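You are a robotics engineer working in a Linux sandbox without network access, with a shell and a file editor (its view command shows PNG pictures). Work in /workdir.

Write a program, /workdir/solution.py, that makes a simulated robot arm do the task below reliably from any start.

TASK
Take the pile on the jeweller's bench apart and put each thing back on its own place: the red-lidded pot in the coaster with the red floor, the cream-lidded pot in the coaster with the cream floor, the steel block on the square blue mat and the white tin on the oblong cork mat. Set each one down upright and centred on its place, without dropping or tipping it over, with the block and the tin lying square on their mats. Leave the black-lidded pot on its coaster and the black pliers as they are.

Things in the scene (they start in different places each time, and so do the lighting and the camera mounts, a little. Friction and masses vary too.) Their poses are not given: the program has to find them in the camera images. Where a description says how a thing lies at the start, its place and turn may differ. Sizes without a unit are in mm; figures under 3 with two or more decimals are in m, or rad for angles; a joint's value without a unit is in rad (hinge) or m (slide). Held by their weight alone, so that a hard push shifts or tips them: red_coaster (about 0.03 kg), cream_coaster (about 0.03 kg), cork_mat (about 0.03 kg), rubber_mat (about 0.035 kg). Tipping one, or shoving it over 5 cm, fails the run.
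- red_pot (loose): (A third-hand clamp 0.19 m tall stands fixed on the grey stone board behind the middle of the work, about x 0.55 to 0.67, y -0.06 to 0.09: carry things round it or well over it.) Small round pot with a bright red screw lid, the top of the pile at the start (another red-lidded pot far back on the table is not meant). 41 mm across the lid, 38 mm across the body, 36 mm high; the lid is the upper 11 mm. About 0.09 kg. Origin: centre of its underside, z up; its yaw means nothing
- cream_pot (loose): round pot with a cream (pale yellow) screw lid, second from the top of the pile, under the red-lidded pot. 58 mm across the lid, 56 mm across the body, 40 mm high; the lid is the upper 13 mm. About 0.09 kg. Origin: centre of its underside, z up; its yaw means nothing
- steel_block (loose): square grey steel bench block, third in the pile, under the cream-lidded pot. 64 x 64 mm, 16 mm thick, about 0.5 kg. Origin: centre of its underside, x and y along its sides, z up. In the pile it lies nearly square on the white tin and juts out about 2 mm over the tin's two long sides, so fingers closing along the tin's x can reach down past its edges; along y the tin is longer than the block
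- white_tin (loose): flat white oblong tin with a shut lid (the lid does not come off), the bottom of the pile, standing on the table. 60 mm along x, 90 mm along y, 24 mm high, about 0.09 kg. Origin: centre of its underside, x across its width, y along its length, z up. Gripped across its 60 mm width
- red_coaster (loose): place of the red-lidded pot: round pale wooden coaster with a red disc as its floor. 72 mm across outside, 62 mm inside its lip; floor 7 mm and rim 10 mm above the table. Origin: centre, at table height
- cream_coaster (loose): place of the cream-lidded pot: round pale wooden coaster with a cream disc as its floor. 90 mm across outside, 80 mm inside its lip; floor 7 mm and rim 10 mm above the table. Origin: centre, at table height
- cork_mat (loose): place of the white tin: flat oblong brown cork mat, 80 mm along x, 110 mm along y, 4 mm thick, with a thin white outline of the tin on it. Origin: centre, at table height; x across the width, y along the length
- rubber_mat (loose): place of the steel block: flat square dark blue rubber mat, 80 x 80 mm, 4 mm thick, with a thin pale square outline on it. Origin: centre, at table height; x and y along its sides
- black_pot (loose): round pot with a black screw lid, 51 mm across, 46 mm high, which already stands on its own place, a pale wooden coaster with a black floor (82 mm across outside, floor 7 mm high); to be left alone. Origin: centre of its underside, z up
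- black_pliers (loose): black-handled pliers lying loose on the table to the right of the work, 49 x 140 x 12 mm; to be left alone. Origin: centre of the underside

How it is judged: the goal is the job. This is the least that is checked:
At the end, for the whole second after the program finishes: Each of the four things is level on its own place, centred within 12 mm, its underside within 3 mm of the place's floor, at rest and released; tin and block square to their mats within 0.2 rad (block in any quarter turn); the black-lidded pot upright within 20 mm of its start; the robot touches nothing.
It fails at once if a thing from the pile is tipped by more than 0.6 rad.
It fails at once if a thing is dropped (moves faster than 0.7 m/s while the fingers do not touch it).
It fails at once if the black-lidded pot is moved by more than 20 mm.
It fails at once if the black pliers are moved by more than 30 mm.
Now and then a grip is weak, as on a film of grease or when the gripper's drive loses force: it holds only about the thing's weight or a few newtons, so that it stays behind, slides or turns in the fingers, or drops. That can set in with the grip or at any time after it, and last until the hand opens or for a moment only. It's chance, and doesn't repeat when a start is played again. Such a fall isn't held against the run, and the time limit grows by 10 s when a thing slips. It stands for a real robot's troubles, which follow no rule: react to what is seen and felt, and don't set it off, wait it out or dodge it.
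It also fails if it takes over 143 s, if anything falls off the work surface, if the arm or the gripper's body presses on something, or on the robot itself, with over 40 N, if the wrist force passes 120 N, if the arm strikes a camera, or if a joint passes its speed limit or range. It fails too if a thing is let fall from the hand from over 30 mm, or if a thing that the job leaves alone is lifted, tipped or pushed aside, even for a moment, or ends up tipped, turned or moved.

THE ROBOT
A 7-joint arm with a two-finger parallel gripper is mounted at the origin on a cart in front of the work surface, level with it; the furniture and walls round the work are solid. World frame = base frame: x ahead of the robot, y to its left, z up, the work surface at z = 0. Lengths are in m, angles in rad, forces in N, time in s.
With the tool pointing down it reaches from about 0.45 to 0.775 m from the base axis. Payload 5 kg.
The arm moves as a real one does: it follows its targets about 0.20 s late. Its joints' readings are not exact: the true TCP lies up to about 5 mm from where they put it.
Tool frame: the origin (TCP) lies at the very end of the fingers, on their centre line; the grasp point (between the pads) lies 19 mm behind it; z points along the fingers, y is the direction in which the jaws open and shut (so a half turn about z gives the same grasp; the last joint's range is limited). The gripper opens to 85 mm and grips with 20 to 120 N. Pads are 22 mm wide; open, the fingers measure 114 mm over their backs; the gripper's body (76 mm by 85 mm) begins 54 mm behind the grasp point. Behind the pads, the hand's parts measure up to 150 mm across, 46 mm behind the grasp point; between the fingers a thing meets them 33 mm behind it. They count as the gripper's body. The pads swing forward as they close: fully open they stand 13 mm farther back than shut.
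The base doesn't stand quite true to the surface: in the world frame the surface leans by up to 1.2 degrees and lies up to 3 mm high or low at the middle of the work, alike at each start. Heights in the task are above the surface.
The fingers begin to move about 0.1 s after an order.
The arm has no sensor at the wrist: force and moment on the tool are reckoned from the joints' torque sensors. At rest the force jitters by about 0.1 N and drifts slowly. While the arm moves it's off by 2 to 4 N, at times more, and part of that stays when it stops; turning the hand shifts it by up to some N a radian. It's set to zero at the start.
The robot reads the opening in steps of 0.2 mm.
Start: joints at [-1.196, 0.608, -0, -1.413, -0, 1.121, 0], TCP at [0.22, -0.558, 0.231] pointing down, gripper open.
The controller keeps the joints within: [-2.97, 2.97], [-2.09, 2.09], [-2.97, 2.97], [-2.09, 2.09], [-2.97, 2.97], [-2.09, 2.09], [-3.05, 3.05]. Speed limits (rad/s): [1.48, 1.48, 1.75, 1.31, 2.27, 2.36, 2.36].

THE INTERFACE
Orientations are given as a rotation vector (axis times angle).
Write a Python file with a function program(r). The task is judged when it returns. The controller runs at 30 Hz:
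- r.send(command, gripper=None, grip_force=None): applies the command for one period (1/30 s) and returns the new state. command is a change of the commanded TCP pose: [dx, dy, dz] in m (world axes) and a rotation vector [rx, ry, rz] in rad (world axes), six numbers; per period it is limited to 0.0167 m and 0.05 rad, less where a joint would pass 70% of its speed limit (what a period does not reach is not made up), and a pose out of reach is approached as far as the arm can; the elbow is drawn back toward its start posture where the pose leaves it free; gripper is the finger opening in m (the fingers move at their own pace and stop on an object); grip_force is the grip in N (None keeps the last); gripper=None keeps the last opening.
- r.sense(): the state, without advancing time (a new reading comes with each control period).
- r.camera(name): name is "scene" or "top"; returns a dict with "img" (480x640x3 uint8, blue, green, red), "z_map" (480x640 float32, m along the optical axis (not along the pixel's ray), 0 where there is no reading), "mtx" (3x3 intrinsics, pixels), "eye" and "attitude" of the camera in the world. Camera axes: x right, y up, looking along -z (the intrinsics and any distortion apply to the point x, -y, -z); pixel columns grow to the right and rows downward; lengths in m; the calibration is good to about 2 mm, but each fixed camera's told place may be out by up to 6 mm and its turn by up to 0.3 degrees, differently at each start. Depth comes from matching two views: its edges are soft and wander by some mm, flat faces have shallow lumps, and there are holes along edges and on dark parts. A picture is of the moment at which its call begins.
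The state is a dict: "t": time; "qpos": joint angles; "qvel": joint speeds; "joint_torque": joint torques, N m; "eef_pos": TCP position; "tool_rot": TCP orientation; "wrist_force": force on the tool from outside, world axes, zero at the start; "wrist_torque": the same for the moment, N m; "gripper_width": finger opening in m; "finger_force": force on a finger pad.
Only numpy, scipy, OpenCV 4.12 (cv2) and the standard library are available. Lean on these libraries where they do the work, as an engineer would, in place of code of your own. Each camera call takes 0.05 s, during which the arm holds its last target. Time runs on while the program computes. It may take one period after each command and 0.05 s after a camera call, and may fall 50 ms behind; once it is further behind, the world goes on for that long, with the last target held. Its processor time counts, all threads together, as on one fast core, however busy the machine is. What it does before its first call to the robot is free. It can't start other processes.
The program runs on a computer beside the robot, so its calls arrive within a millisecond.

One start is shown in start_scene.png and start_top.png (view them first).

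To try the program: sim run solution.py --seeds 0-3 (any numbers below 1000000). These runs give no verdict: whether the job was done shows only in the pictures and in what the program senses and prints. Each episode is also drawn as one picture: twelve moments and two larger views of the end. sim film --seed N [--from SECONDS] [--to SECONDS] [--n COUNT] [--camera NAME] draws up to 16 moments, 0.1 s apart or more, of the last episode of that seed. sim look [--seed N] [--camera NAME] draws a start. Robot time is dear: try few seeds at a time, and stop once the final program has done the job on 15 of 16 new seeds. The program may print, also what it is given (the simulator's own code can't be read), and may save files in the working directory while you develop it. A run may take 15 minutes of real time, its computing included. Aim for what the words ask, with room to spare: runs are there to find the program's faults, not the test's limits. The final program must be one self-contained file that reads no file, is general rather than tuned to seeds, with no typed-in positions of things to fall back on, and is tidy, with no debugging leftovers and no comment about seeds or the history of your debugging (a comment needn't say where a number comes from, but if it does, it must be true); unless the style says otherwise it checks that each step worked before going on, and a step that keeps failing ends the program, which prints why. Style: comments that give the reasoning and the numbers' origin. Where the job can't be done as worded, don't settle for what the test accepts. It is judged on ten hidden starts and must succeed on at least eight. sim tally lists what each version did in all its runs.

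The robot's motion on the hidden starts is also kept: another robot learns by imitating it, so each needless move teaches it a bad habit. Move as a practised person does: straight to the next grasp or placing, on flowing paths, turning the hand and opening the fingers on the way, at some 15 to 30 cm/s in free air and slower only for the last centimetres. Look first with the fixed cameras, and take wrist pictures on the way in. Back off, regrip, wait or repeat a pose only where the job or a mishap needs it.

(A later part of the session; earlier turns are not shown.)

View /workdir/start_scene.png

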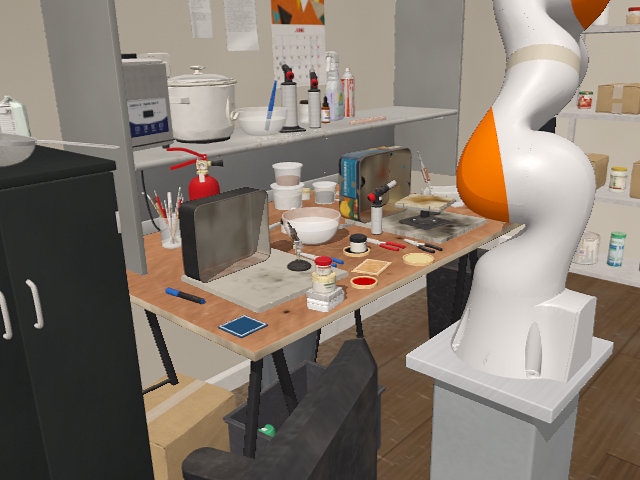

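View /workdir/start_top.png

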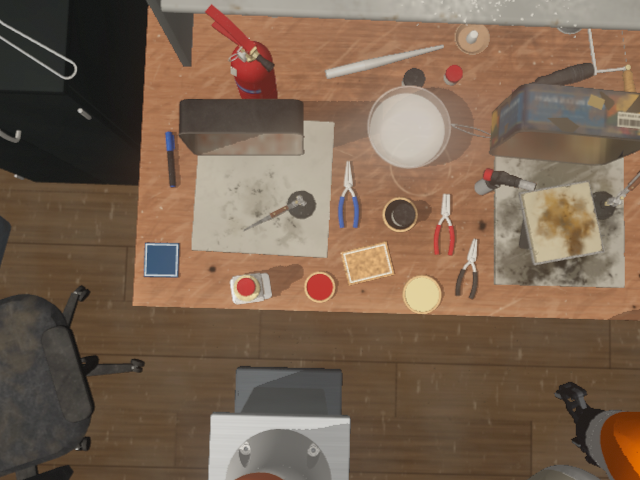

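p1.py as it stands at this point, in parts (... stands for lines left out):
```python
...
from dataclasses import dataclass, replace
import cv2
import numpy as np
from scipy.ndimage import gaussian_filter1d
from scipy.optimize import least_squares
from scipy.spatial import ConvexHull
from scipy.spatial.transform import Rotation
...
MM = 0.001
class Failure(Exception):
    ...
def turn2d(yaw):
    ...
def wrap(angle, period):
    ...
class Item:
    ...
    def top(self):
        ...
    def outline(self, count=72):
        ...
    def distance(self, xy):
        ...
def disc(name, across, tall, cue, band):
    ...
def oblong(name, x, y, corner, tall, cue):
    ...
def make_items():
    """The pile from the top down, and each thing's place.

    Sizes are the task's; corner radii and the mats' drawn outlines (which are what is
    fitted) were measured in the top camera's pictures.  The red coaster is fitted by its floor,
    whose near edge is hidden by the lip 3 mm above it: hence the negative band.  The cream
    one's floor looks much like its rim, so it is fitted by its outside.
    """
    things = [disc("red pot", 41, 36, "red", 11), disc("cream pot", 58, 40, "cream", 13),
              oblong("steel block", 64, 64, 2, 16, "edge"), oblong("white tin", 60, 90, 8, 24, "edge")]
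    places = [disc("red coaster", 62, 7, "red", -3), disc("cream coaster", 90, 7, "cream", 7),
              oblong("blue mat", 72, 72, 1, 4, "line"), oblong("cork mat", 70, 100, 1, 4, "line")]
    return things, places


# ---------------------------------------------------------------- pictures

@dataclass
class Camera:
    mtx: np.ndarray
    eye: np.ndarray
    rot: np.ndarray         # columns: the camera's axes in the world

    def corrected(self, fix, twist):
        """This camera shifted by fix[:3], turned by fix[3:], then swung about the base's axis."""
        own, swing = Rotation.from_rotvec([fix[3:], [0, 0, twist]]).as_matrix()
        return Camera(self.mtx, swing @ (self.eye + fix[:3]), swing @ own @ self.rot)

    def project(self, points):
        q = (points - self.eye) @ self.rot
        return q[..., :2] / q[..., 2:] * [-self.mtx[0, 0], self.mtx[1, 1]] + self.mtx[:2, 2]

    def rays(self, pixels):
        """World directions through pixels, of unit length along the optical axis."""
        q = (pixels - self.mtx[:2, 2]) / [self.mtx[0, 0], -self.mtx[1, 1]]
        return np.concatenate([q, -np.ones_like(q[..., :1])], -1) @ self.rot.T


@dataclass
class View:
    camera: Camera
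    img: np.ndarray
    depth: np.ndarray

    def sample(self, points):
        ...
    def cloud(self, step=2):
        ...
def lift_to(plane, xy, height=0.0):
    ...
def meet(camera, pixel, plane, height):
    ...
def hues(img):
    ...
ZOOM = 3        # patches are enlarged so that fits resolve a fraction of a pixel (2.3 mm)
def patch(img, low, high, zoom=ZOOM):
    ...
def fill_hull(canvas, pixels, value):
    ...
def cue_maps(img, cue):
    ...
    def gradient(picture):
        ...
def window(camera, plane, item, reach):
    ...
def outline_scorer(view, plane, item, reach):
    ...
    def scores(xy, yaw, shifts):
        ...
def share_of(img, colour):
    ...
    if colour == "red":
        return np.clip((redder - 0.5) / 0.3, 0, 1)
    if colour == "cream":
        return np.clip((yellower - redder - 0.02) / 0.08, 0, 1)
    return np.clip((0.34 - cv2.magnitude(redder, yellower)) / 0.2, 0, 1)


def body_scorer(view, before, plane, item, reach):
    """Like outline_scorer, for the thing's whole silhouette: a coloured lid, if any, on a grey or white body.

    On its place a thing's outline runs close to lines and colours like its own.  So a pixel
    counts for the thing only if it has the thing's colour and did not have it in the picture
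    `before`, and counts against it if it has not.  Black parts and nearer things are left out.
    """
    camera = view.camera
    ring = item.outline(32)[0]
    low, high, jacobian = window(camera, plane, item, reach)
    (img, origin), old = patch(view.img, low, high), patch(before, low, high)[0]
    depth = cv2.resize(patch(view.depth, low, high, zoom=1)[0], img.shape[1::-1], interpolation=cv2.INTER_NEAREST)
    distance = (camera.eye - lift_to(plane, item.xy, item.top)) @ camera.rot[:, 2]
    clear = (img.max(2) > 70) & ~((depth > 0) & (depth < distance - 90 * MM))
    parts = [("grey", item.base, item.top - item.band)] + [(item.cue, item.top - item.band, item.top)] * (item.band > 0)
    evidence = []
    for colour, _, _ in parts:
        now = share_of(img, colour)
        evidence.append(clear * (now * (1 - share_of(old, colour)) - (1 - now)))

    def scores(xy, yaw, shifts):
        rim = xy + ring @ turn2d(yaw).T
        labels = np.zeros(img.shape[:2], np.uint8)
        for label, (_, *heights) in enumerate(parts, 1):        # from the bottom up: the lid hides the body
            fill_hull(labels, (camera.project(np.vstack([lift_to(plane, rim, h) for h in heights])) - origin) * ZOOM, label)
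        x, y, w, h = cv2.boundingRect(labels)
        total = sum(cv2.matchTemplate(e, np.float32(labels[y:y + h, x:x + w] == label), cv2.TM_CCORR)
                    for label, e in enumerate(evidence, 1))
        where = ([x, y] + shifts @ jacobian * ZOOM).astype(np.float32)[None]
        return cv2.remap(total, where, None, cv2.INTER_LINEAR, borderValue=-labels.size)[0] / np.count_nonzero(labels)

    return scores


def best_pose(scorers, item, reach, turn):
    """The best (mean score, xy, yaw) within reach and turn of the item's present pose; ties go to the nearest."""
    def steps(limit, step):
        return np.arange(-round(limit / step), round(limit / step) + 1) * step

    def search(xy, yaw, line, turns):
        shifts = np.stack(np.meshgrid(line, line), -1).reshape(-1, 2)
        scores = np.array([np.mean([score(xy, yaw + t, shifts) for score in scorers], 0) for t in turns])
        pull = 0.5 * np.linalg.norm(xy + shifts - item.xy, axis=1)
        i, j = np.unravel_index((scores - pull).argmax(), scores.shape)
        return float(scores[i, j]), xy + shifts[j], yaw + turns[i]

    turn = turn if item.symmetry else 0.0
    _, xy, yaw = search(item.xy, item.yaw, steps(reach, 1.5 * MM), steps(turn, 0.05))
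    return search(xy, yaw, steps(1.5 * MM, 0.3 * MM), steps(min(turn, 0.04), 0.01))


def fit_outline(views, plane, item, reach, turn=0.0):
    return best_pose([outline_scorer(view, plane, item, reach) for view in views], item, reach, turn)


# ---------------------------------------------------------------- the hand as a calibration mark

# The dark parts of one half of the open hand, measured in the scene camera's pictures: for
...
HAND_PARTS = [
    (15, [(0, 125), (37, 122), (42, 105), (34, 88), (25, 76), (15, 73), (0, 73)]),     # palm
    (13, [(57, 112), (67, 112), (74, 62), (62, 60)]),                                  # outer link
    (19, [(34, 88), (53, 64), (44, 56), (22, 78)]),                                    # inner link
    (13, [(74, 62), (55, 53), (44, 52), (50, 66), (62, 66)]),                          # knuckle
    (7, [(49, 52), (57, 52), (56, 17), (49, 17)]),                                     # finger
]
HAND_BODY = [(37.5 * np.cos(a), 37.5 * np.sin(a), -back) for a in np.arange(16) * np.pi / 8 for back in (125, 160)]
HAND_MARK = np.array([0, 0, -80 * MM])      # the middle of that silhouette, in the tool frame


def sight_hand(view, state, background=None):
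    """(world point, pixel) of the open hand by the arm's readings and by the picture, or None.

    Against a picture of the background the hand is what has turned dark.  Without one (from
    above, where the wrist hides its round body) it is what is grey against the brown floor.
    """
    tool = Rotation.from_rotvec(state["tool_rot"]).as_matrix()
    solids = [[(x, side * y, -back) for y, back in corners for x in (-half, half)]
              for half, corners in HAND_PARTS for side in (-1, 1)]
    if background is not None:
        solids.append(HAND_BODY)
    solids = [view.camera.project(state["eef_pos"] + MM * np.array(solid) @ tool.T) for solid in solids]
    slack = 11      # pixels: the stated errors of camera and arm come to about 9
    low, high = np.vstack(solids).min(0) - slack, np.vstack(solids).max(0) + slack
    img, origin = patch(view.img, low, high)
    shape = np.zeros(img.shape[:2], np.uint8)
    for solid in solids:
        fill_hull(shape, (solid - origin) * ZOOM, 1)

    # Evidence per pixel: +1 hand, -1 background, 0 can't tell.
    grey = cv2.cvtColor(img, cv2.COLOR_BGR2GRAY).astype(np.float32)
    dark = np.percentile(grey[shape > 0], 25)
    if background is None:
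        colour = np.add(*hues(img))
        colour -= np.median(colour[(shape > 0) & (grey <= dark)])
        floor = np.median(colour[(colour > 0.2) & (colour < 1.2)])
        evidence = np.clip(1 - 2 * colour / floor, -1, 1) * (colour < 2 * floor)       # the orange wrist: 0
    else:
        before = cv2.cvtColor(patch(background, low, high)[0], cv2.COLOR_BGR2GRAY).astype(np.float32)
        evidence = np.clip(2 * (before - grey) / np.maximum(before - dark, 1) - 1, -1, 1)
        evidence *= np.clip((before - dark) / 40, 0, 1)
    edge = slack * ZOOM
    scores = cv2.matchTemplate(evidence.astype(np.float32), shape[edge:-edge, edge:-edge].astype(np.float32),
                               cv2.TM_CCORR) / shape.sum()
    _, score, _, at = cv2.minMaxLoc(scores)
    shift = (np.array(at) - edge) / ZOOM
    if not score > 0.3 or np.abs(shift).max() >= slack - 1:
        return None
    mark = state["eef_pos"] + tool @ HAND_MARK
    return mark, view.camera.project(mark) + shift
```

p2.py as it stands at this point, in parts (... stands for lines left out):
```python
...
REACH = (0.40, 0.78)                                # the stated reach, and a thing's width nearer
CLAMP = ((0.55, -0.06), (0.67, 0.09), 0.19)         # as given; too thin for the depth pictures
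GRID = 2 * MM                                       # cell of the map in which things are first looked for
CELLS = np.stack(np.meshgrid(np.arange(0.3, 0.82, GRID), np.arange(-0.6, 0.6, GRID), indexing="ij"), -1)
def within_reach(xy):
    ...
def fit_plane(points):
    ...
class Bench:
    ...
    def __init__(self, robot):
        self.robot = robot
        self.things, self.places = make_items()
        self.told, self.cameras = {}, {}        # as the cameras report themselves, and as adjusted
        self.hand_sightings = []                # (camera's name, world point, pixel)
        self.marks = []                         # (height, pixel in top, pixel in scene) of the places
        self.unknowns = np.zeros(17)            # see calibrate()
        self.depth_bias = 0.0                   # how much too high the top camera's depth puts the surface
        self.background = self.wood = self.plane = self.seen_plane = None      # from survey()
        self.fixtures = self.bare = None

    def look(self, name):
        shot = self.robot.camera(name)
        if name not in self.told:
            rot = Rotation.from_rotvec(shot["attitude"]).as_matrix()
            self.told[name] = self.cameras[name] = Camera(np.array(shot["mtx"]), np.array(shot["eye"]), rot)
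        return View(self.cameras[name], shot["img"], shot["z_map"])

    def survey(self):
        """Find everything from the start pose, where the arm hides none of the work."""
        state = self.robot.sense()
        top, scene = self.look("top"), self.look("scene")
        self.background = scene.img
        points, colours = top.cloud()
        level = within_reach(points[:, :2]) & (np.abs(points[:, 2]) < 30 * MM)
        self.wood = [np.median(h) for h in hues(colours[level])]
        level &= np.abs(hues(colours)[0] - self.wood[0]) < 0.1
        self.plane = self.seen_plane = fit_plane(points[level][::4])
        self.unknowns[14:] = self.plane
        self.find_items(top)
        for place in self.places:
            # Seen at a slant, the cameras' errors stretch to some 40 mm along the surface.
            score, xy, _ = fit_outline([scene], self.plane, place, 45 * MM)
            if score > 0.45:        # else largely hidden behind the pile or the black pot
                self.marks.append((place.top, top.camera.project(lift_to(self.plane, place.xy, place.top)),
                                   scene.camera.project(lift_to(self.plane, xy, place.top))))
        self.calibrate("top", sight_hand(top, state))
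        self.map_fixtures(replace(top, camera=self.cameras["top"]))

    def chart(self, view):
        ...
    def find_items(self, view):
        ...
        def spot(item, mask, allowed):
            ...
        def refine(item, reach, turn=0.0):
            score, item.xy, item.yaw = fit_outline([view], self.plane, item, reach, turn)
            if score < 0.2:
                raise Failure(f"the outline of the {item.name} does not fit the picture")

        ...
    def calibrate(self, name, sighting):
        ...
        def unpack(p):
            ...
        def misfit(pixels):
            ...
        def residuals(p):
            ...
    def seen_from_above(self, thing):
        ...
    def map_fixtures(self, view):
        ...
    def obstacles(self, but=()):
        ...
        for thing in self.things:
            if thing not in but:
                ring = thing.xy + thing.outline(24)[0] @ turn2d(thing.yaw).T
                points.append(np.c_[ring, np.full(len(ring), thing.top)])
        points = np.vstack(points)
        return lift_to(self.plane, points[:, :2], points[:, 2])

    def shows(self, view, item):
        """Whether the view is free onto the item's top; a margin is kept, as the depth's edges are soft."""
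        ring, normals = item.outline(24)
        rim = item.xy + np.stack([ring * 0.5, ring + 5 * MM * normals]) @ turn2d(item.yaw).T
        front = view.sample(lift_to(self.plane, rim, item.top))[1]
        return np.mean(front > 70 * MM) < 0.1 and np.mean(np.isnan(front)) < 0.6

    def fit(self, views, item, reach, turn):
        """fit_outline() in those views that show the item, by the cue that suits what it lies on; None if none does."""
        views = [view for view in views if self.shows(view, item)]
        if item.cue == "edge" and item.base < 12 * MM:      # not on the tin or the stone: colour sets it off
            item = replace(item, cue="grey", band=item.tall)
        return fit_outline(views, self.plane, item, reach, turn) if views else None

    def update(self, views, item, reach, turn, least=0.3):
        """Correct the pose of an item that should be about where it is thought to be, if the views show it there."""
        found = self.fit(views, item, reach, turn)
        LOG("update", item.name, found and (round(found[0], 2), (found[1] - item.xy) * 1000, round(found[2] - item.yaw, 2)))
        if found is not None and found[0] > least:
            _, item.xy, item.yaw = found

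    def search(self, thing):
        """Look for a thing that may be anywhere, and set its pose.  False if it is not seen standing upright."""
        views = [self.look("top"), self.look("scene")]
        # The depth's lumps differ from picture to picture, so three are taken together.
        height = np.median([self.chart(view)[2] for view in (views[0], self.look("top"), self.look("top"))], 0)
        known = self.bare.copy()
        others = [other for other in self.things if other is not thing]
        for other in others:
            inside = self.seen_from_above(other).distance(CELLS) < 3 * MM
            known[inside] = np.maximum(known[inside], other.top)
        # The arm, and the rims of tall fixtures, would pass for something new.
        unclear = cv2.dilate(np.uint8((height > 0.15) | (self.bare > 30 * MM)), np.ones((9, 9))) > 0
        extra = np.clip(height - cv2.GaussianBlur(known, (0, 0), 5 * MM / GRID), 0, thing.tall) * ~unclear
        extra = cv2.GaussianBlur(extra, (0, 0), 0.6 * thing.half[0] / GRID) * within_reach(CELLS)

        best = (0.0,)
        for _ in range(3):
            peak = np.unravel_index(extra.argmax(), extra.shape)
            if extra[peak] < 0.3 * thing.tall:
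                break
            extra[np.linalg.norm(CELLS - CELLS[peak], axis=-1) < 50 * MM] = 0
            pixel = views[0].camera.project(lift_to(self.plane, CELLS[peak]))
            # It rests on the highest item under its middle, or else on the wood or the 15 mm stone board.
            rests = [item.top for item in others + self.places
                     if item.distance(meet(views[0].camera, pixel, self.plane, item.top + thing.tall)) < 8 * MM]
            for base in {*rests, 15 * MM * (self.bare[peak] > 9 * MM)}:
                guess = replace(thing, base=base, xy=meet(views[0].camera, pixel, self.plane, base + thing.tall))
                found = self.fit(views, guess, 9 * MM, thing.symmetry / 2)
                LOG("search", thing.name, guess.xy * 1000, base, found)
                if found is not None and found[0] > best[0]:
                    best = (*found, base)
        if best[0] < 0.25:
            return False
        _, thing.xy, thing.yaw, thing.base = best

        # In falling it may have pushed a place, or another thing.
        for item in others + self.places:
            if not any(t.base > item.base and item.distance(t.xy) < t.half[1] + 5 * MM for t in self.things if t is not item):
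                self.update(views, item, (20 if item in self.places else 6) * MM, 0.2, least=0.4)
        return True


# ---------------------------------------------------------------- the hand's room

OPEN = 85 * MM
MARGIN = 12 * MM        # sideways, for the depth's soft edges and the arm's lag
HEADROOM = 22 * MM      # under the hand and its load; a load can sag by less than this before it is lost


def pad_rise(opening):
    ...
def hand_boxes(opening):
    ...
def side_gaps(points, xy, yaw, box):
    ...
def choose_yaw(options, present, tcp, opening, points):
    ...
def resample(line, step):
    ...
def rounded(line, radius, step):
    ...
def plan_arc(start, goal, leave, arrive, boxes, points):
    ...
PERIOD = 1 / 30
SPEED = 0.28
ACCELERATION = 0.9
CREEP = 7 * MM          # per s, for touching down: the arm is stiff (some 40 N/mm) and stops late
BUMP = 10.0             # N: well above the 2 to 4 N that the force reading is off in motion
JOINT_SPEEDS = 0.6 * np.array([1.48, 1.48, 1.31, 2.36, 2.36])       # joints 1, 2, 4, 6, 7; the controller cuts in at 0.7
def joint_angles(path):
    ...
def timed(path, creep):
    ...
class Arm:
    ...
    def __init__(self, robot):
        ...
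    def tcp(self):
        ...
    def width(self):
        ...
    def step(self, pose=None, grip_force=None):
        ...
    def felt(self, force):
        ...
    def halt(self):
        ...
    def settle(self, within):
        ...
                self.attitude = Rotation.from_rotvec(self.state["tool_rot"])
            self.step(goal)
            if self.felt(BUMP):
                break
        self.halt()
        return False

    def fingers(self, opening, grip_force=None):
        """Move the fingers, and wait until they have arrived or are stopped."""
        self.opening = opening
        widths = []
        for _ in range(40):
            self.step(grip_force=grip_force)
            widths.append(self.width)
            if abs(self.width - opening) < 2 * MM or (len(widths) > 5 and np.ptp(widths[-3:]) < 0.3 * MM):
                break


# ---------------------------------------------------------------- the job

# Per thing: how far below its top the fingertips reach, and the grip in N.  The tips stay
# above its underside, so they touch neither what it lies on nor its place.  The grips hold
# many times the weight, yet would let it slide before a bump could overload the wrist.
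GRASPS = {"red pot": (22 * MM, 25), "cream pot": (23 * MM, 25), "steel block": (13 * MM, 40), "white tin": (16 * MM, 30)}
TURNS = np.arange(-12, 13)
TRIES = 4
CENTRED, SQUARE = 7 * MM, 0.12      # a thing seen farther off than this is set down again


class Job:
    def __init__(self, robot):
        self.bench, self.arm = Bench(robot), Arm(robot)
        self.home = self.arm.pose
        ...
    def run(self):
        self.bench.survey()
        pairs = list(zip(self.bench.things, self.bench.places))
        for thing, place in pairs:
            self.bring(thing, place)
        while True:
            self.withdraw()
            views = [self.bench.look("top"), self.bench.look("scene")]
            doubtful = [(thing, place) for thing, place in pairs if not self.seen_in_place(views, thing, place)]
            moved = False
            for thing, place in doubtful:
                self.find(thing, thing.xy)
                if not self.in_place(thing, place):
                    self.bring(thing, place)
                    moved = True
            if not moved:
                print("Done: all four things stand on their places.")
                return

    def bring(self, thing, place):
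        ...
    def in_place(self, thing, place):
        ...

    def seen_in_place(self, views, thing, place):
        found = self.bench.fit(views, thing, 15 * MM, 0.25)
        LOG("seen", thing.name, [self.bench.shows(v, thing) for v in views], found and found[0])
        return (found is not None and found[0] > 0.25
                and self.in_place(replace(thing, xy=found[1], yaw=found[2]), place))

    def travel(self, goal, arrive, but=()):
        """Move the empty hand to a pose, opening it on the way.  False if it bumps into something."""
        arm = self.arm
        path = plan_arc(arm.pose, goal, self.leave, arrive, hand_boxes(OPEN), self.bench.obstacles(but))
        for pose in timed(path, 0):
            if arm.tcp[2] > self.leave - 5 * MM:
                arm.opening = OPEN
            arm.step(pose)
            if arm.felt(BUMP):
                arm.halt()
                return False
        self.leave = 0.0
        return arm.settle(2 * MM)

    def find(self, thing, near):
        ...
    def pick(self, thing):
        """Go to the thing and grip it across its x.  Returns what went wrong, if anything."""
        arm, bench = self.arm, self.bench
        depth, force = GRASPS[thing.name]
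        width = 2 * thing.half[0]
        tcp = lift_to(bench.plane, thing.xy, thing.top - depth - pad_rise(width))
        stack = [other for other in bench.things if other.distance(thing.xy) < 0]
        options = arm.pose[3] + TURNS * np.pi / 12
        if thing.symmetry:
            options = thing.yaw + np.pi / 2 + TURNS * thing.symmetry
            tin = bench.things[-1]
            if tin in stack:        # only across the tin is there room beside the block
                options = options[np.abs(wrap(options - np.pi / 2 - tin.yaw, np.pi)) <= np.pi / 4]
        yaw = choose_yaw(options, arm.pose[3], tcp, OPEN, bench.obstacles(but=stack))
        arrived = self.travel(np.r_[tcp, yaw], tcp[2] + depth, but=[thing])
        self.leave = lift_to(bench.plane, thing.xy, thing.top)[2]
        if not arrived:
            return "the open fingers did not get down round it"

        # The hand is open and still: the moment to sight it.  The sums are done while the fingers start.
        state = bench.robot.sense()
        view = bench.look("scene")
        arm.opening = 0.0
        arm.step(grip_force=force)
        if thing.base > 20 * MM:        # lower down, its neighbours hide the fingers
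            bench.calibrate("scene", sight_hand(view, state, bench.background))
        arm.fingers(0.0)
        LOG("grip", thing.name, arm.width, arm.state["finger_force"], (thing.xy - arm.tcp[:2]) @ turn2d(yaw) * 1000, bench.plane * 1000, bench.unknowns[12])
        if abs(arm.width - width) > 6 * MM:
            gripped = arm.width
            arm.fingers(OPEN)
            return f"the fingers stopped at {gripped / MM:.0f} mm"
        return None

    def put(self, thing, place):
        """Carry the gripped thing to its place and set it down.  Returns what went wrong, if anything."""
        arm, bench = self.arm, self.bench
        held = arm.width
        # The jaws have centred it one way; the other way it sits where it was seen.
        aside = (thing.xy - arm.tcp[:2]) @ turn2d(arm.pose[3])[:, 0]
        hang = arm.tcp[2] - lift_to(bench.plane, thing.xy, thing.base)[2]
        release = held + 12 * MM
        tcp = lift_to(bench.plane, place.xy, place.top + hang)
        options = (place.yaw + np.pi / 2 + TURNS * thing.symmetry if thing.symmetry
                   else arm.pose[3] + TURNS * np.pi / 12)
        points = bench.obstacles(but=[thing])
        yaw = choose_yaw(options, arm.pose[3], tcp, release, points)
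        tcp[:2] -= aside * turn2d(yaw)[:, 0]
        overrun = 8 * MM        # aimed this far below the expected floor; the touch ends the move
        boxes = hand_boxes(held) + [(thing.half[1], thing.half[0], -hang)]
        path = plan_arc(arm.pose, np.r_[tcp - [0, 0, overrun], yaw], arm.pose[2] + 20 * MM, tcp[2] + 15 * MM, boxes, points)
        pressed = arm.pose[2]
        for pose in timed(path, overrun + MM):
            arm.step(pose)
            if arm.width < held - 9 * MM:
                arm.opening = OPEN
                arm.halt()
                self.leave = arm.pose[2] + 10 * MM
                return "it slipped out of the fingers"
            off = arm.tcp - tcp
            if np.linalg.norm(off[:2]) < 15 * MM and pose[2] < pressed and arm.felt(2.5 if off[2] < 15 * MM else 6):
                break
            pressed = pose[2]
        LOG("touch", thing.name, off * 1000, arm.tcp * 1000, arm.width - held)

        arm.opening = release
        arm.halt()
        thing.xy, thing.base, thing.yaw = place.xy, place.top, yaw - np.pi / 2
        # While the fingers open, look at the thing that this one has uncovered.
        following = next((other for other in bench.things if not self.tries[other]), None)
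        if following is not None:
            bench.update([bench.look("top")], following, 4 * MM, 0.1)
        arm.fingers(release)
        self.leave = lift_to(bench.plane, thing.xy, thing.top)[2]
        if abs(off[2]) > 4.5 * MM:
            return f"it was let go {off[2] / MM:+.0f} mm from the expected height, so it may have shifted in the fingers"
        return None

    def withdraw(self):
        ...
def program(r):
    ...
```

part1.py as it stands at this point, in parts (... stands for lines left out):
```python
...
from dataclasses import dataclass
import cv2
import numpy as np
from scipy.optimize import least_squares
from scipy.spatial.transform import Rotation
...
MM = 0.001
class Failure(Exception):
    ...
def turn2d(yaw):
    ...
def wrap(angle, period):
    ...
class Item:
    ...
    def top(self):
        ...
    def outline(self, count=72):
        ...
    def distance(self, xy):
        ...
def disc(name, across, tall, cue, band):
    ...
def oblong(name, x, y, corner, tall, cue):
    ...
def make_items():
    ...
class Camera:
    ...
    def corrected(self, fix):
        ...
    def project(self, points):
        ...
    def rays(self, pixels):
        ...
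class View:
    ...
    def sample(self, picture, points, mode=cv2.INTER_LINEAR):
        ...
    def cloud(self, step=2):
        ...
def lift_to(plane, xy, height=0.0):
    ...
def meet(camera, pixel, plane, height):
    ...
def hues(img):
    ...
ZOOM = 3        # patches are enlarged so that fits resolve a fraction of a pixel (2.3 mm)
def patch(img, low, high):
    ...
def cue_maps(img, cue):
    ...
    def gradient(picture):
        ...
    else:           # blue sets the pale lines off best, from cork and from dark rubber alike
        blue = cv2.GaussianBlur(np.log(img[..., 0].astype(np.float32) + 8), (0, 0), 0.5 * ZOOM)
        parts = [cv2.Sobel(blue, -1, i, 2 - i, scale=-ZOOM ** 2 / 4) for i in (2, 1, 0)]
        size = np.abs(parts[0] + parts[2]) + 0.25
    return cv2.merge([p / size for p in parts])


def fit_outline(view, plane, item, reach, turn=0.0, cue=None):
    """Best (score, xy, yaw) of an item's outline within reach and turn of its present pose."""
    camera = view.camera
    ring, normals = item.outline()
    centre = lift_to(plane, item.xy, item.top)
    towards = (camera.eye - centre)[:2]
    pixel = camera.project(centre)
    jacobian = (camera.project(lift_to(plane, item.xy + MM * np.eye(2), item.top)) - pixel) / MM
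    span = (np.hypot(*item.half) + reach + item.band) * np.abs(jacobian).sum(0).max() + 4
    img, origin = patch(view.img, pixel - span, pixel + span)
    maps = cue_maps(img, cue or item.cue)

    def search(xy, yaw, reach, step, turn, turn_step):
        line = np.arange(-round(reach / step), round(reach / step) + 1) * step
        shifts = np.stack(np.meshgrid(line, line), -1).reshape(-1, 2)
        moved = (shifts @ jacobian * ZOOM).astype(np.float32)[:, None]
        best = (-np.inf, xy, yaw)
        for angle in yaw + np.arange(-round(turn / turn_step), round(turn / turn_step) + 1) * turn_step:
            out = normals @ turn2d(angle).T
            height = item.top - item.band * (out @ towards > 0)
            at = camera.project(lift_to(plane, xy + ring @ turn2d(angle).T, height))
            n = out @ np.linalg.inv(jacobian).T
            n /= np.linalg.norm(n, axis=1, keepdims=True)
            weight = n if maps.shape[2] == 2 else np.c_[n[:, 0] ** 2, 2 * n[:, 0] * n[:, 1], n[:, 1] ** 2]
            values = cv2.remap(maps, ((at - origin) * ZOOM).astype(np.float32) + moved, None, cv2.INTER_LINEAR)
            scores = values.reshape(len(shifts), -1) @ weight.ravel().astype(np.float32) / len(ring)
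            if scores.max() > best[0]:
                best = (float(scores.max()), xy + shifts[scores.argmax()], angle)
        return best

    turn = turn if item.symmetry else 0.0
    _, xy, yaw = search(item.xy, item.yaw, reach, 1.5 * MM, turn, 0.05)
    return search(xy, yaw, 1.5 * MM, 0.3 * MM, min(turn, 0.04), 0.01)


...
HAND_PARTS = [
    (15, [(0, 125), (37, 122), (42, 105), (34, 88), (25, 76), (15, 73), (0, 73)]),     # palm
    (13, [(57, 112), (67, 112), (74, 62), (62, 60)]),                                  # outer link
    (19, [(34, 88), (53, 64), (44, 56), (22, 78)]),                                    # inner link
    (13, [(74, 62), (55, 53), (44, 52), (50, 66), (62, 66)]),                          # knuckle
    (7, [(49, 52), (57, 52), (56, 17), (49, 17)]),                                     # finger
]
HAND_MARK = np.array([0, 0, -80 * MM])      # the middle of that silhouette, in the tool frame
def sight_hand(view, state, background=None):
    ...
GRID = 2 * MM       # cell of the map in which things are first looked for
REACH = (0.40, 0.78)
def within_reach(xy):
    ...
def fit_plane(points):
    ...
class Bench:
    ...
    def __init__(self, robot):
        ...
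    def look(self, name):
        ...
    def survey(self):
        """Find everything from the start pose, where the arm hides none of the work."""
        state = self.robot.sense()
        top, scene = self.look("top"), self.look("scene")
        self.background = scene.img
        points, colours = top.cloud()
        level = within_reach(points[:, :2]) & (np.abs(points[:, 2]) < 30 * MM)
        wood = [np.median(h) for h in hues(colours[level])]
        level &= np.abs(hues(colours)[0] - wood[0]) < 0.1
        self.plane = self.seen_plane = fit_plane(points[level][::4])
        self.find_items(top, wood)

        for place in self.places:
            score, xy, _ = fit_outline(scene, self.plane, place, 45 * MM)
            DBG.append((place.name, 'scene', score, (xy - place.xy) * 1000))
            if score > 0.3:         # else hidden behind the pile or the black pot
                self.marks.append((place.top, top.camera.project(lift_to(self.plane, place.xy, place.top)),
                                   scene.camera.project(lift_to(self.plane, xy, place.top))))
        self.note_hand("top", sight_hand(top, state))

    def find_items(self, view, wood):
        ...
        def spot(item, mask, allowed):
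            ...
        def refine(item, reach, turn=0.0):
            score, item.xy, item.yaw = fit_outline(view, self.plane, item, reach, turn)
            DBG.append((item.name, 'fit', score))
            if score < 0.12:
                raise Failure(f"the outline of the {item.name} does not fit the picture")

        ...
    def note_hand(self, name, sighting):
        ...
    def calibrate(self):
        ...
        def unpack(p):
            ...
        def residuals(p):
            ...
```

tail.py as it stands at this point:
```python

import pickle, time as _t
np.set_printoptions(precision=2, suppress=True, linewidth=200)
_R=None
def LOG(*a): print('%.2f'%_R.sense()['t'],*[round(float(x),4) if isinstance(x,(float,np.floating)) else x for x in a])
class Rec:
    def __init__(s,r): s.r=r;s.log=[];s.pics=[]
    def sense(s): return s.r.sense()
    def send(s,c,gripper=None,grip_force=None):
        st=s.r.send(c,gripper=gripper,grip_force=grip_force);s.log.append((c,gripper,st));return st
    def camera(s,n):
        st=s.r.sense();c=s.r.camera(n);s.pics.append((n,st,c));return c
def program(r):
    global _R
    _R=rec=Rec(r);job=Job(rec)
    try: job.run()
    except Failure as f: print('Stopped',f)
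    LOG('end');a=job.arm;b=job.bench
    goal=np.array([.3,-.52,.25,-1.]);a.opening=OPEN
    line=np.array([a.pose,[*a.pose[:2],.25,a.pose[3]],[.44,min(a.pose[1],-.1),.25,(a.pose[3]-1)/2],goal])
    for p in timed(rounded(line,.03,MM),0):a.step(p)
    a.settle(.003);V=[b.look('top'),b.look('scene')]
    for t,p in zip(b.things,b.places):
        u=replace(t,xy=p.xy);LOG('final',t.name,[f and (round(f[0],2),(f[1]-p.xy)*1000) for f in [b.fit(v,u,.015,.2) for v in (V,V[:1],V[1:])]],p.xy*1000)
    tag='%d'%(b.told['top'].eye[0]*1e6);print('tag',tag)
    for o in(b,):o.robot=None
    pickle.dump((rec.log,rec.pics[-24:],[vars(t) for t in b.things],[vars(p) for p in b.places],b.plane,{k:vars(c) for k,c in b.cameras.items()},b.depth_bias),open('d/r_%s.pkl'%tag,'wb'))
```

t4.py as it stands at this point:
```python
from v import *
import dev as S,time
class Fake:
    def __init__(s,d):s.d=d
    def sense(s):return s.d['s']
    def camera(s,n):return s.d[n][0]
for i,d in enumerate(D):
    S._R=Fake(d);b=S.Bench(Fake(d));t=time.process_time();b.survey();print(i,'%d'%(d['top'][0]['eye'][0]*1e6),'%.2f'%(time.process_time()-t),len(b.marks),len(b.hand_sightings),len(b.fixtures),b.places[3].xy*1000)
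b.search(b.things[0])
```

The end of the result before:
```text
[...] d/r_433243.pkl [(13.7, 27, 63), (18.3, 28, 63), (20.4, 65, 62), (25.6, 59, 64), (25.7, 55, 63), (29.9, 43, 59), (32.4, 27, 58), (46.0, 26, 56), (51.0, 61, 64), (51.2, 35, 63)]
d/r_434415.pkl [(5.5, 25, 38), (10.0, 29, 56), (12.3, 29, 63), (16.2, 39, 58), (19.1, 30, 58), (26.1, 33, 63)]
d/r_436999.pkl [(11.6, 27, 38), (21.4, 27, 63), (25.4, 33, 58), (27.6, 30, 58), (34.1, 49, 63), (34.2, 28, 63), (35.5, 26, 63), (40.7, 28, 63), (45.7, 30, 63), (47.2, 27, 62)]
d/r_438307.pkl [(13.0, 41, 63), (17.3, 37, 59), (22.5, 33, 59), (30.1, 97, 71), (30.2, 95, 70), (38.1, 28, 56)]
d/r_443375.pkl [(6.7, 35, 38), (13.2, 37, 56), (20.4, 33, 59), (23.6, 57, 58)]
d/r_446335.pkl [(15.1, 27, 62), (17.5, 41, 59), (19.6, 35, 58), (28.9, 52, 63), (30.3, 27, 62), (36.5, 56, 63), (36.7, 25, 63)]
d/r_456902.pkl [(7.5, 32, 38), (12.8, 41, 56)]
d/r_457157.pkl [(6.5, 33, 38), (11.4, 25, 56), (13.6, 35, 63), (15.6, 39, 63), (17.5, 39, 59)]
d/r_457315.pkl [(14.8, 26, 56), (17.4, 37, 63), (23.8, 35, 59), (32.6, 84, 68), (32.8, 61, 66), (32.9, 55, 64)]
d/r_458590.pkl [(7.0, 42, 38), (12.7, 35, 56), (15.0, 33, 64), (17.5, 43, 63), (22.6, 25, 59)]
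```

```bash
cd /workdir; python3 - <<'E'
s=open('p1.py').read()
s=s.replace("""        pull = 0.5 * np.linalg.norm(xy + shifts - item.xy, axis=1)
""","""        pull = 0.5 * np.linalg.norm(xy + shifts - item.xy, axis=1) + 0.1 * np.abs(yaw + turns - item.yaw)[:, None] * (turn < 0.5)
""").replace("ties go to the nearest.","ties go to the nearest.")
s=s.replace("""        pull = 0.5 * np.linalg.norm(xy + shifts - item.xy, axis=1) + 0.1 * np.abs(yaw + turns - item.yaw)[:, None] * (turn < 0.5)
""","""        pull = 0.5 * np.linalg.norm(xy + shifts - item.xy, axis=1) + yaw_pull * np.abs(yaw + turns - item.yaw)[:, None]
""").replace("""    turn = turn if item.symmetry else 0.0
""","""    turn = turn if item.symmetry else 0.0
    yaw_pull = 0.1 if turn < item.symmetry / 2 else 0.0     # a search all round has no yaw to favour
""")
s=s.replace('''def fit_outline(views, plane, item, reach, turn=0.0):
    return best_pose([outline_scorer(view, plane, item, reach) for view in views], item, reach, turn)''','''def fit_outline(view, plane, item, reach, turn=0.0):
    return best_pose([outline_scorer(view, plane, item, reach)], item, reach, turn)''')
s=s.replace("def body_scorer(view, before, plane","def body_scorer(view, plane").replace("patch(before, low","patch(view.first, low").replace("did not have it in the picture\n    `before`, and","did not have it in the first\n    picture, and")
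s=s.replace("    depth: np.ndarray\n","    depth: np.ndarray\n    first: np.ndarray       # this camera's picture at the start\n")
s=s.replace("def sight_hand(view, state, background=None):","def sight_hand(view, state):").replace("""    Against a picture of the background the hand is what has turned dark.  Without one (from
    above, where the wrist hides its round body) it is what is grey against the brown floor.
    \"\"\"
""","""    The hand is what has turned dark since the first picture.  In the first picture itself (from
    above, where the wrist hides its round body) it is what is grey against the brown floor.
    \"\"\"
    at_start = view.img is view.first
""").replace("if background is not None:","if not at_start:").replace("if background is None:","if at_start:").replace("patch(background, low","patch(view.first, low")
open('p1.py','w').write(s)

s=open('p2.py').read()
s=s.replace("fit_outline([scene],","fit_outline(scene,").replace("fit_outline([view],","fit_outline(view,")
s=s.replace("        self.background = scene.img\n","").replace("self.background = self.wood","self.wood").replace(", bench.background)",")")
s=s.replace("        self.hand_sightings = [] ","        self.first = {}                         # each camera's picture at the start\n        self.hand_sightings = [] ")
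s=s.replace("""        return View(self.cameras[name], shot["img"], shot["z_map"])""","""            self.first[name] = shot["img"]
        return View(self.cameras[name], shot["img"], shot["z_map"], self.first[name])""")
a=s.index("    def shows(");b=s.index("    def search(")
s=s[:a]+'''    def shows(self, view, item):
        """Whether no nearer thing hides the item's top from this view."""
        ring, normals = item.outline(24)
        rim = item.xy + np.stack([ring * 0.5, ring + 3 * MM * normals]) @ turn2d(item.yaw).T
        front = view.sample(lift_to(self.plane, rim, item.top))[1]
        return np.mean(front > 70 * MM) < 0.1 and np.mean(np.isnan(front)) < 0.6

    def update(self, top, item, reach, turn):
        """Correct the pose of an uncovered item from above, if its outline shows near where it is thought to be."""
        covered = any(t.top > item.top and item.distance(t.xy) < t.half[1] + 5 * MM for t in self.things)
        if not covered and self.shows(top, item):
            score, xy, yaw = fit_outline(top, self.plane, item, reach, turn)
            LOG("update", item.name, score, (xy - item.xy) * 1000, yaw - item.yaw)
            if score > 0.35:
                item.xy, item.yaw = xy, yaw

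    def locate(self, top, scene, thing, reach, turn):
        """A copy of the thing at the pose where it is seen standing upright near its present one, or None."""
        scorers = [body_scorer(view, self.plane, thing, reach) for view in (top, scene)]
        if thing.cue == "edge" and thing.base > 12 * MM:        # grey on the tin or the stone: only edges tell
            scorers += [outline_scorer(view, self.plane, thing, reach) for view in (top, scene)]
        score, xy, yaw = best_pose(scorers, thing, reach, turn)
        found = replace(thing, xy=xy, yaw=yaw)
        # A score near 0 says "no news": a lid over a floor of its own colour, or a thing still
        # where the pile was.  Then it must at least stand out in the depth.
        middle = xy + found.outline(24)[0][None] * 0.3
        risen = np.mean(top.sample(lift_to(self.plane, middle, thing.base + thing.tall / 2))[1] > self.depth_bias) > 0.5
        LOG("locate", thing.name, thing.base, thing.xy * 1000, score, (xy - thing.xy) * 1000, yaw - thing.yaw, self.shows(top, found), self.shows(scene, found), risen)
        return found if score > 0.12 or (score > -0.12 and risen and self.shows(top, found)) else None

'''+s[b:]
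s=s.replace('''        views = [self.look("top"), self.look("scene")]
        # The depth's''','''        top, scene = self.look("top"), self.look("scene")
        # The depth's''').replace("(views[0], self.look","(top, self.look")
a=s.index("        best = (0.0,)");b=s.index("# ---------------------------------------------------------------- the hand's room")
s=s[:a]+'''        for _ in range(3):
            peak = np.unravel_index(extra.argmax(), extra.shape)
            if extra[peak] < 0.3 * thing.tall:
                break
            extra[np.linalg.norm(CELLS - CELLS[peak], axis=-1) < 50 * MM] = 0
            pixel = top.camera.project(lift_to(self.plane, CELLS[peak]))
            # It rests on the highest item under its middle, or else on the wood or the 15 mm stone board.
            base = max([15 * MM * (self.bare[peak] > 9 * MM)] + [
                item.top for item in others + self.places
                if item.distance(meet(top.camera, pixel, self.plane, item.top + thing.tall)) < 5 * MM])
            guess = replace(thing, base=base, xy=meet(top.camera, pixel, self.plane, base + thing.tall))
            found = self.locate(top, scene, guess, 9 * MM, thing.symmetry / 2)
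            if found is not None:
                thing.xy, thing.yaw, thing.base = found.xy, found.yaw, found.base
                for place in self.places:       # in falling it may have pushed one
                    self.update(top, place, 20 * MM, 0.2)
                return True
        return False


'''+s[b:]
s=s.replace('''            views = [self.bench.look("top"), self.bench.look("scene")]
''','''            views = self.bench.look("top"), self.bench.look("scene")
''')
a=s.index("        found = self.bench.fit(views");b=s.index("    def travel(")
s=s[:a]+'''        found = self.bench.locate(*views, thing, 15 * MM, 0.25)
        return found is not None and self.in_place(found, place)

'''+s[b:]
s=s.replace('''bench.update([bench.look("top")], following''','''bench.update(bench.look("top"), following''')
s=s.replace('"steel block": (13 * MM, 40)','"steel block": (12 * MM, 40)')
s=s.replace("CENTRED, SQUARE = 7 * MM, 0.12 ","CENTRED, SQUARE = 7 * MM, 0.13 ")
s=s.replace("""        widths = []
        for _ in range(40):
            self.step(grip_force=grip_force)
""","""        widths, rest = [], np.median(self.pushes)
        for _ in range(40):
            # The pads swing forward as they close: give way if that presses them on something.
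            self.step(self.pose + [0, 0, MM * (min(self.pushes[-2:]) > rest + 2.5 * BUMP), 0])
""").replace("def fingers(self, opening, grip_force=None):","def fingers(self, opening):")
s=s.replace("if abs(arm.width - width) > 6 * MM:","if not -5 * MM < arm.width - width < 3 * MM:      # a good grip reads 1 to 2.5 mm under the size")
s=s.replace("""        pressed = arm.pose[2]
        for pose in timed(path, overrun + MM):
            arm.step(pose)
""","""        for pose in timed(path, overrun + MM):
            before = arm.tcp[2]
            arm.step(pose)
""").replace("pose[2] < pressed and","pose[2] < arm.tcp[2] < before + 0.05 * MM and").replace("            pressed = pose[2]\n","")
s=s.replace("self.leave = arm.pose[2] + 10 * MM","self.leave = arm.tcp[2] + thing.tall - hang")
open('p2.py','w').write(s)
s=open('tail.py').read()
a=s.index("    for t,p in zip");b=s.index("    tag=")
s=s[:a]+"""    global QUIET;QUIET=1
    for t,p in zip(b.things,b.places):
        f=b.locate(*V,replace(t,xy=p.xy),.015,.25);print('FINAL',t.name,f and ((f.xy-p.xy)*1000,round(wrap(f.yaw-p.yaw,np.pi/2),2) if t.symmetry else ''),p.xy*1000)
"""+s[b:]
s=s.replace("def LOG(*a): print(","QUIET=0\ndef LOG(*a): QUIET or print(").replace("round(float(x),4) if isinstance(x,(float,np.floating)) else x","round(float(x),4) if isinstance(x,(float,np.floating)) else x").replace("rec.pics[-24:]","rec.pics[:2]+rec.pics[2:][-22:]")
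open('tail.py','w').write(s)
E
cat p1.py p2.py tail.py > dev.py; sed -i 's/^b.search(b.things\[0\])/print(b.search(b.things[0]))/; s/enumerate(D)/enumerate(D[:2])/' t4.py; OPENBLAS_NUM_THREADS=1 python3 t4.py && sim run dev.py --seeds 16-23 > o.txt; grep -v -e " grip " -e update -e drawn -e printed -e "seen .* mm" o.txt
```

```text
0 443375 1.23 4 1 1150 [442.99  97.75]
1 458590 1.25 4 1 1185 [ 445.78 -175.88]
0.00 locate red pot 0.08 [ 623.58 -234.43] -0.1368 [ 2.4 -8.1] 0.0 True False True
False
seed 16: ran (32.58 s, 0.4 s of it while the program computed)
  peaks (forces smoothed over 0.04 s; joint_speed as a share of its limit): {'wrist_N': 37.23, 'joint_speed': 0.6}
    8.33 touch red pot [-0.15  0.18 -0.26] [ 535.67 -266.9    13.74] 0.0
    15.27 touch cream pot [-0.    0.19 -0.3 ] [ 440.5  -172.77   17.69] 0.0
    20.63 touch steel block [-0.11  0.19 -0.21] [446.77 101.79   4.16] -0.0002
    26.77 touch white tin [-0.24  0.08  0.16] [ 655.33 -281.58    3.61] -0.0002
    27.93 locate red pot 0.007 [ 536.27 -268.62] 0.192 [-0.9  0.6] 0.0 False True True
    27.93 locate cream pot 0.007 [ 440.56 -172.97] 0.1826 [ 1.5 -1.5] 0.0 False True True
    27.98 locate steel block 0.004 [446.85 101.39] 0.9045 [0. 0.] 0.0 True True True
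    27.98 locate white tin 0.004 [ 655.58 -281.69] 0.6092 [-2.4  2.1] 0.0 False True False
    Done: all four things stand on their places.
    27.98 end
    FINAL red pot (array([-0.6, -0.6]), '') [ 536.27 -268.63]
    FINAL cream pot (array([ 1.5, -3. ]), '') [ 440.56 -172.97]
    FINAL steel block (array([0., 0.]), np.float64(0.0)) [446.85 101.39]
    FINAL white tin (array([-0.6, -0.6]), np.float64(0.02)) [ 655.58 -281.69]
    tag 431167
seed 17: ran (26.82 s, 0.74 s of it while the program computed)
  peaks (forces smoothed over 0.04 s; joint_speed as a share of its limit): {'wrist_N': 25.53, 'joint_speed': 0.6}
    5.95 touch red pot [-0.04  0.17 -0.11] [ 460.45 -175.59   19.89] 0.0
    10.02 touch cream pot [-0.01 -0.21 -0.45] [452.24  95.02  22.5 ] 0.0
    14.78 touch steel block [-0.33  0.21  0.7 ] [ 650.59 -273.5     0.22] -0.0002
    20.15 touch white tin [-0.05 -0.21 -0.34] [449.46 231.04  12.27] -0.0002
    21.28 locate red pot 0.007 [ 460.47 -175.67] 0.2979 [0. 0.] 0.0 True True True
    21.28 locate cream pot 0.007 [452.4   95.18] 0.2899 [ 0.9 -1.8] 0.0 True True True
    21.34 locate steel block 0.004 [ 651.02 -273.72] 0.7222 [-1.5  3. ] 0.0 True True True
    21.40 locate white tin 0.004 [449.51 231.27] 0.5011 [-0.6  1.5] 0.0 False True True
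    Done: all four things stand on their places.
    21.40 end
    FINAL red pot (array([0., 0.]), '') [ 460.47 -175.67]
    FINAL cream pot (array([ 0.9, -1.8]), '') [452.4   95.18]
    FINAL steel block (array([-1.5,  3. ]), np.float64(0.0)) [ 651.02 -273.72]
    FINAL white tin (array([-1.5, -0.6]), np.float64(0.0)) [449.51 231.27]
    tag 454148
seed 18: ran (26.21 s, 0.36 s of it while the program computed)
  peaks (forces smoothed over 0.04 s; joint_speed as a share of its limit): {'wrist_N': 30.22, 'joint_speed': 0.5}
    5.62 touch red pot [-0.05  0.18  0.2 ] [ 475.   -177.32   17.41] 0.0
    9.82 touch cream pot [ 0.04 -0.21 -0.96] [445.33 106.2   21.75] 0.0003
    14.62 touch steel block [-0.15  0.3   0.73] [ 452.02 -314.37    0.39] -0.0002
    19.58 touch white tin [-0.02 -0.18 -0.72] [446.7  231.3   11.79] -0.0002
    20.72 locate red pot 0.007 [ 475.81 -177.74] 0.2716 [-1.5 -1.5] 0.0 True True True
    20.72 locate cream pot 0.007 [445.57 106.46] 0.2774 [ 1.5 -3. ] 0.0 True True True
    20.72 locate steel block 0.004 [ 452.17 -314.6 ] 0.8635 [-0.6  2.4] 0.03 True True True
    20.82 locate white tin 0.004 [446.72 231.46] 0.5406 [ 3.  -1.5] 0.0 False True True
    Done: all four things stand on their places.
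    20.82 end
    FINAL red pot (array([-1.5, -1.5]), '') [ 475.81 -177.74]
    FINAL cream pot (array([ 0.6, -2.4]), '') [445.57 106.46]
    FINAL steel block (array([-0.6,  2.4]), np.float64(0.03)) [ 452.17 -314.6 ]
    FINAL white tin (array([ 3. , -1.5]), np.float64(0.0)) [446.72 231.46]
    tag 428181
seed 19: ran (25.83 s, 0.45 s of it while the program computed)
  peaks (forces smoothed over 0.04 s; joint_speed as a share of its limit): {'wrist_N': 37.64, 'joint_speed': 0.59}
    5.46 touch red pot [-0.18  0.09 -0.1 ] [ 621.41 -263.57   15.63] 0.0
    10.96 touch cream pot [-0.1  -0.2  -0.34] [530.88 294.35  22.72] 0.0
    16.23 touch steel block [-0.1   0.27 -0.14] [ 446.29 -319.98   -1.23] -0.0002
    20.19 touch white tin [ 0.04 -0.21 -0.13] [443.81 -33.77   7.33] 0.0
    21.36 locate red pot 0.007 [ 621.49 -263.89] 0.2965 [-0.9 -3.9] 0.0 True False True
    21.36 locate cream pot 0.007 [530.87 294.34] 0.2888 [ 1.8 -0.6] 0.0 True True True
    21.36 locate steel block 0.004 [ 446.39 -320.27] 0.865 [0. 0.] 0.01 True True True
    21.44 locate white tin 0.004 [443.77 -33.46] 0.4055 [0.6 0.6] 0.0 False True True
    Done: all four things stand on their places.
    21.44 end
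    FINAL red pot (array([ 1.2, -2.7]), '') [ 621.49 -263.89]
    FINAL cream pot (array([ 1.8, -0.6]), '') [530.87 294.34]
    FINAL steel block (array([0., 0.]), np.float64(0.01)) [ 446.39 -320.27]
    FINAL white tin (array([0.9, 0. ]), np.float64(0.0)) [443.77 -33.46]
    tag 438716
seed 20: ran (32.58 s, 0.5 s of it while the program computed)
  peaks (forces smoothed over 0.04 s; joint_speed as a share of its limit): {'wrist_N': 25.9, 'joint_speed': 0.5}
    7.58 touch red pot [-0.01  0.19 -0.73] [446.95 -33.06  23.52] -0.0002
    13.55 touch cream pot [-0.01  0.21 -0.93] [ 441.72 -185.92   20.16] 0.0
    20.35 touch steel block [-0.14  0.26 -0.43] [ 452.72 -327.27    2.52] -0.0005
    26.42 touch white tin [0.04 0.21 0.09] [438.66 103.74  12.86] -0.0003
    27.55 locate red pot 0.007 [447.29 -33.25] 0.3215 [-1.5 -3. ] 0.0 True True True
    27.55 locate cream pot 0.007 [ 441.72 -186.4 ] 0.3411 [-0.9 -0.9] 0.0 True True True
    27.55 locate steel block 0.004 [ 452.75 -327.95] 0.5995 [-1.5  4.5] 0.0 True True True
    27.62 locate white tin 0.004 [438.67 103.32] 0.4395 [-3.   4.5] 0.0 False True True
    Done: all four things stand on their places.
    27.62 end
    FINAL red pot (array([-1.5, -3. ]), '') [447.3  -33.25]
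    FINAL cream pot (array([ 0. , -1.5]), '') [ 441.72 -186.4 ]
    FINAL steel block (array([-1.5,  4.5]), np.float64(0.0)) [ 452.75 -327.95]
    FINAL white tin (array([-3. ,  5.1]), np.float64(0.0)) [438.67 103.32]
    tag 463707
seed 21: stopped at 22.70 s: the arm or the gripper's body pressed on something with over 40 N (gripper body on water_bowl_c4) (22.7 s, 0.23 s of it while the program computed)
  peaks (forces smoothed over 0.04 s; joint_speed as a share of its limit): {'wrist_N': 32.77, 'joint_speed': 0.59}
    6.24 touch red pot [-0.02 -0.16 -2.2 ] [447.43 134.02  25.15] -0.0002
    13.47 touch cream pot [-0.01 -0.15 -3.15] [489.72 286.2   24.34] 0.0
    19.18 touch steel block [-0.12 -0.13 -0.79] [ 450.03 -188.3     1.71] 0.0
    22.64 touch white tin [-4.09 -1.47 15.08] [ 657.93 -266.6    21.05] -0.0003
seed 22: ran (29.81 s, 0.36 s of it while the program computed)
  peaks (forces smoothed over 0.04 s; joint_speed as a share of its limit): {'wrist_N': 29.65, 'joint_speed': 0.6}
    6.98 touch red pot [-0.05  0.3   1.03] [ 450.6  -322.69   16.27] 0.0
    11.92 touch cream pot [-0.04  0.21  0.19] [445.36 -24.99  20.8 ] 0.0
    16.22 touch steel block [-0.19  0.27  0.35] [ 486.71 -173.58    2.03] -0.0002
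    21.82 touch white tin [-0.18  0.14  0.05] [ 642.19 -260.76    4.81] -0.0002
    22.98 locate red pot 0.007 [ 450.84 -323.44] 0.1179 [0.  4.5] 0.0 False False True
    22.98 locate cream pot 0.007 [445.33 -25.25] 0.3476 [0. 0.] 0.0 True True True
    22.98 locate steel block 0.004 [ 486.88 -173.78] 0.3305 [-1.5  4.5] 0.0 False True True
    23.05 locate white tin 0.004 [ 642.37 -260.89] 0.5992 [-2.1  2.4] 0.0 False True True
    25.72 locate red pot 0.007 [ 450.36 -324.6 ] 0.1417 [1.5 0. ] 0.0 True True True
    Done: all four things stand on their places.
    25.72 end
    FINAL red pot (array([ 1.5, -1.5]), '') [ 450.84 -323.44]
    FINAL cream pot (array([0., 0.]), '') [445.33 -25.25]
    FINAL steel block (array([-0.6,  2.4]), np.float64(0.0)) [ 486.88 -173.78]
    FINAL white tin (array([0. , 1.5]), np.float64(0.05)) [ 642.37 -260.89]
    tag 459720
seed 23: ran (27.35 s, 0.33 s of it while the program computed)
  peaks (forces smoothed over 0.04 s; joint_speed as a share of its limit): {'wrist_N': 24.92, 'joint_speed': 0.56}
    the scene camera does not show the hand clearly; going on with the calibration so far
    5.19 touch red pot [ 0.07 -0.12 -0.02] [ 464.36 -165.54   19.27] 0.0
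    the scene camera does not show the hand clearly; going on with the calibration so far
    9.56 touch cream pot [-0.05 -0.23  0.19] [450.03 -30.65  20.87] 0.0
    15.19 touch steel block [-0.17 -0.37  0.39] [450.6  239.09   7.18] 0.0
    21.26 touch white tin [-0.05 -0.25  0.7 ] [450.7  103.99  11.25] 0.0
    22.39 locate red pot 0.007 [ 464.36 -165.35] 0.3102 [0. 0.] 0.0 True True True
    22.39 locate cream pot 0.007 [450.19 -30.39] 0.374 [ 1.5 -1.5] 0.0 True True True
    22.39 locate steel block 0.004 [450.75 239.63] 0.3539 [ 0. -3.] 0.01 False True True
    22.46 locate white tin 0.004 [450.76 104.39] 0.3937 [ 3. -3.] 0.01 False True True
    Done: all four things stand on their places.
    22.46 end
    FINAL red pot (array([0., 0.]), '') [ 464.36 -165.35]
    FINAL cream pot (array([ 2.1, -0.9]), '') [450.19 -30.38]
    FINAL steel block (array([ 0.3, -2.7]), np.float64(0.01)) [450.75 239.63]
    FINAL white tin (array([ 1.5, -1.5]), np.float64(0.01)) [450.76 104.39]
    tag 440594
8 run
```

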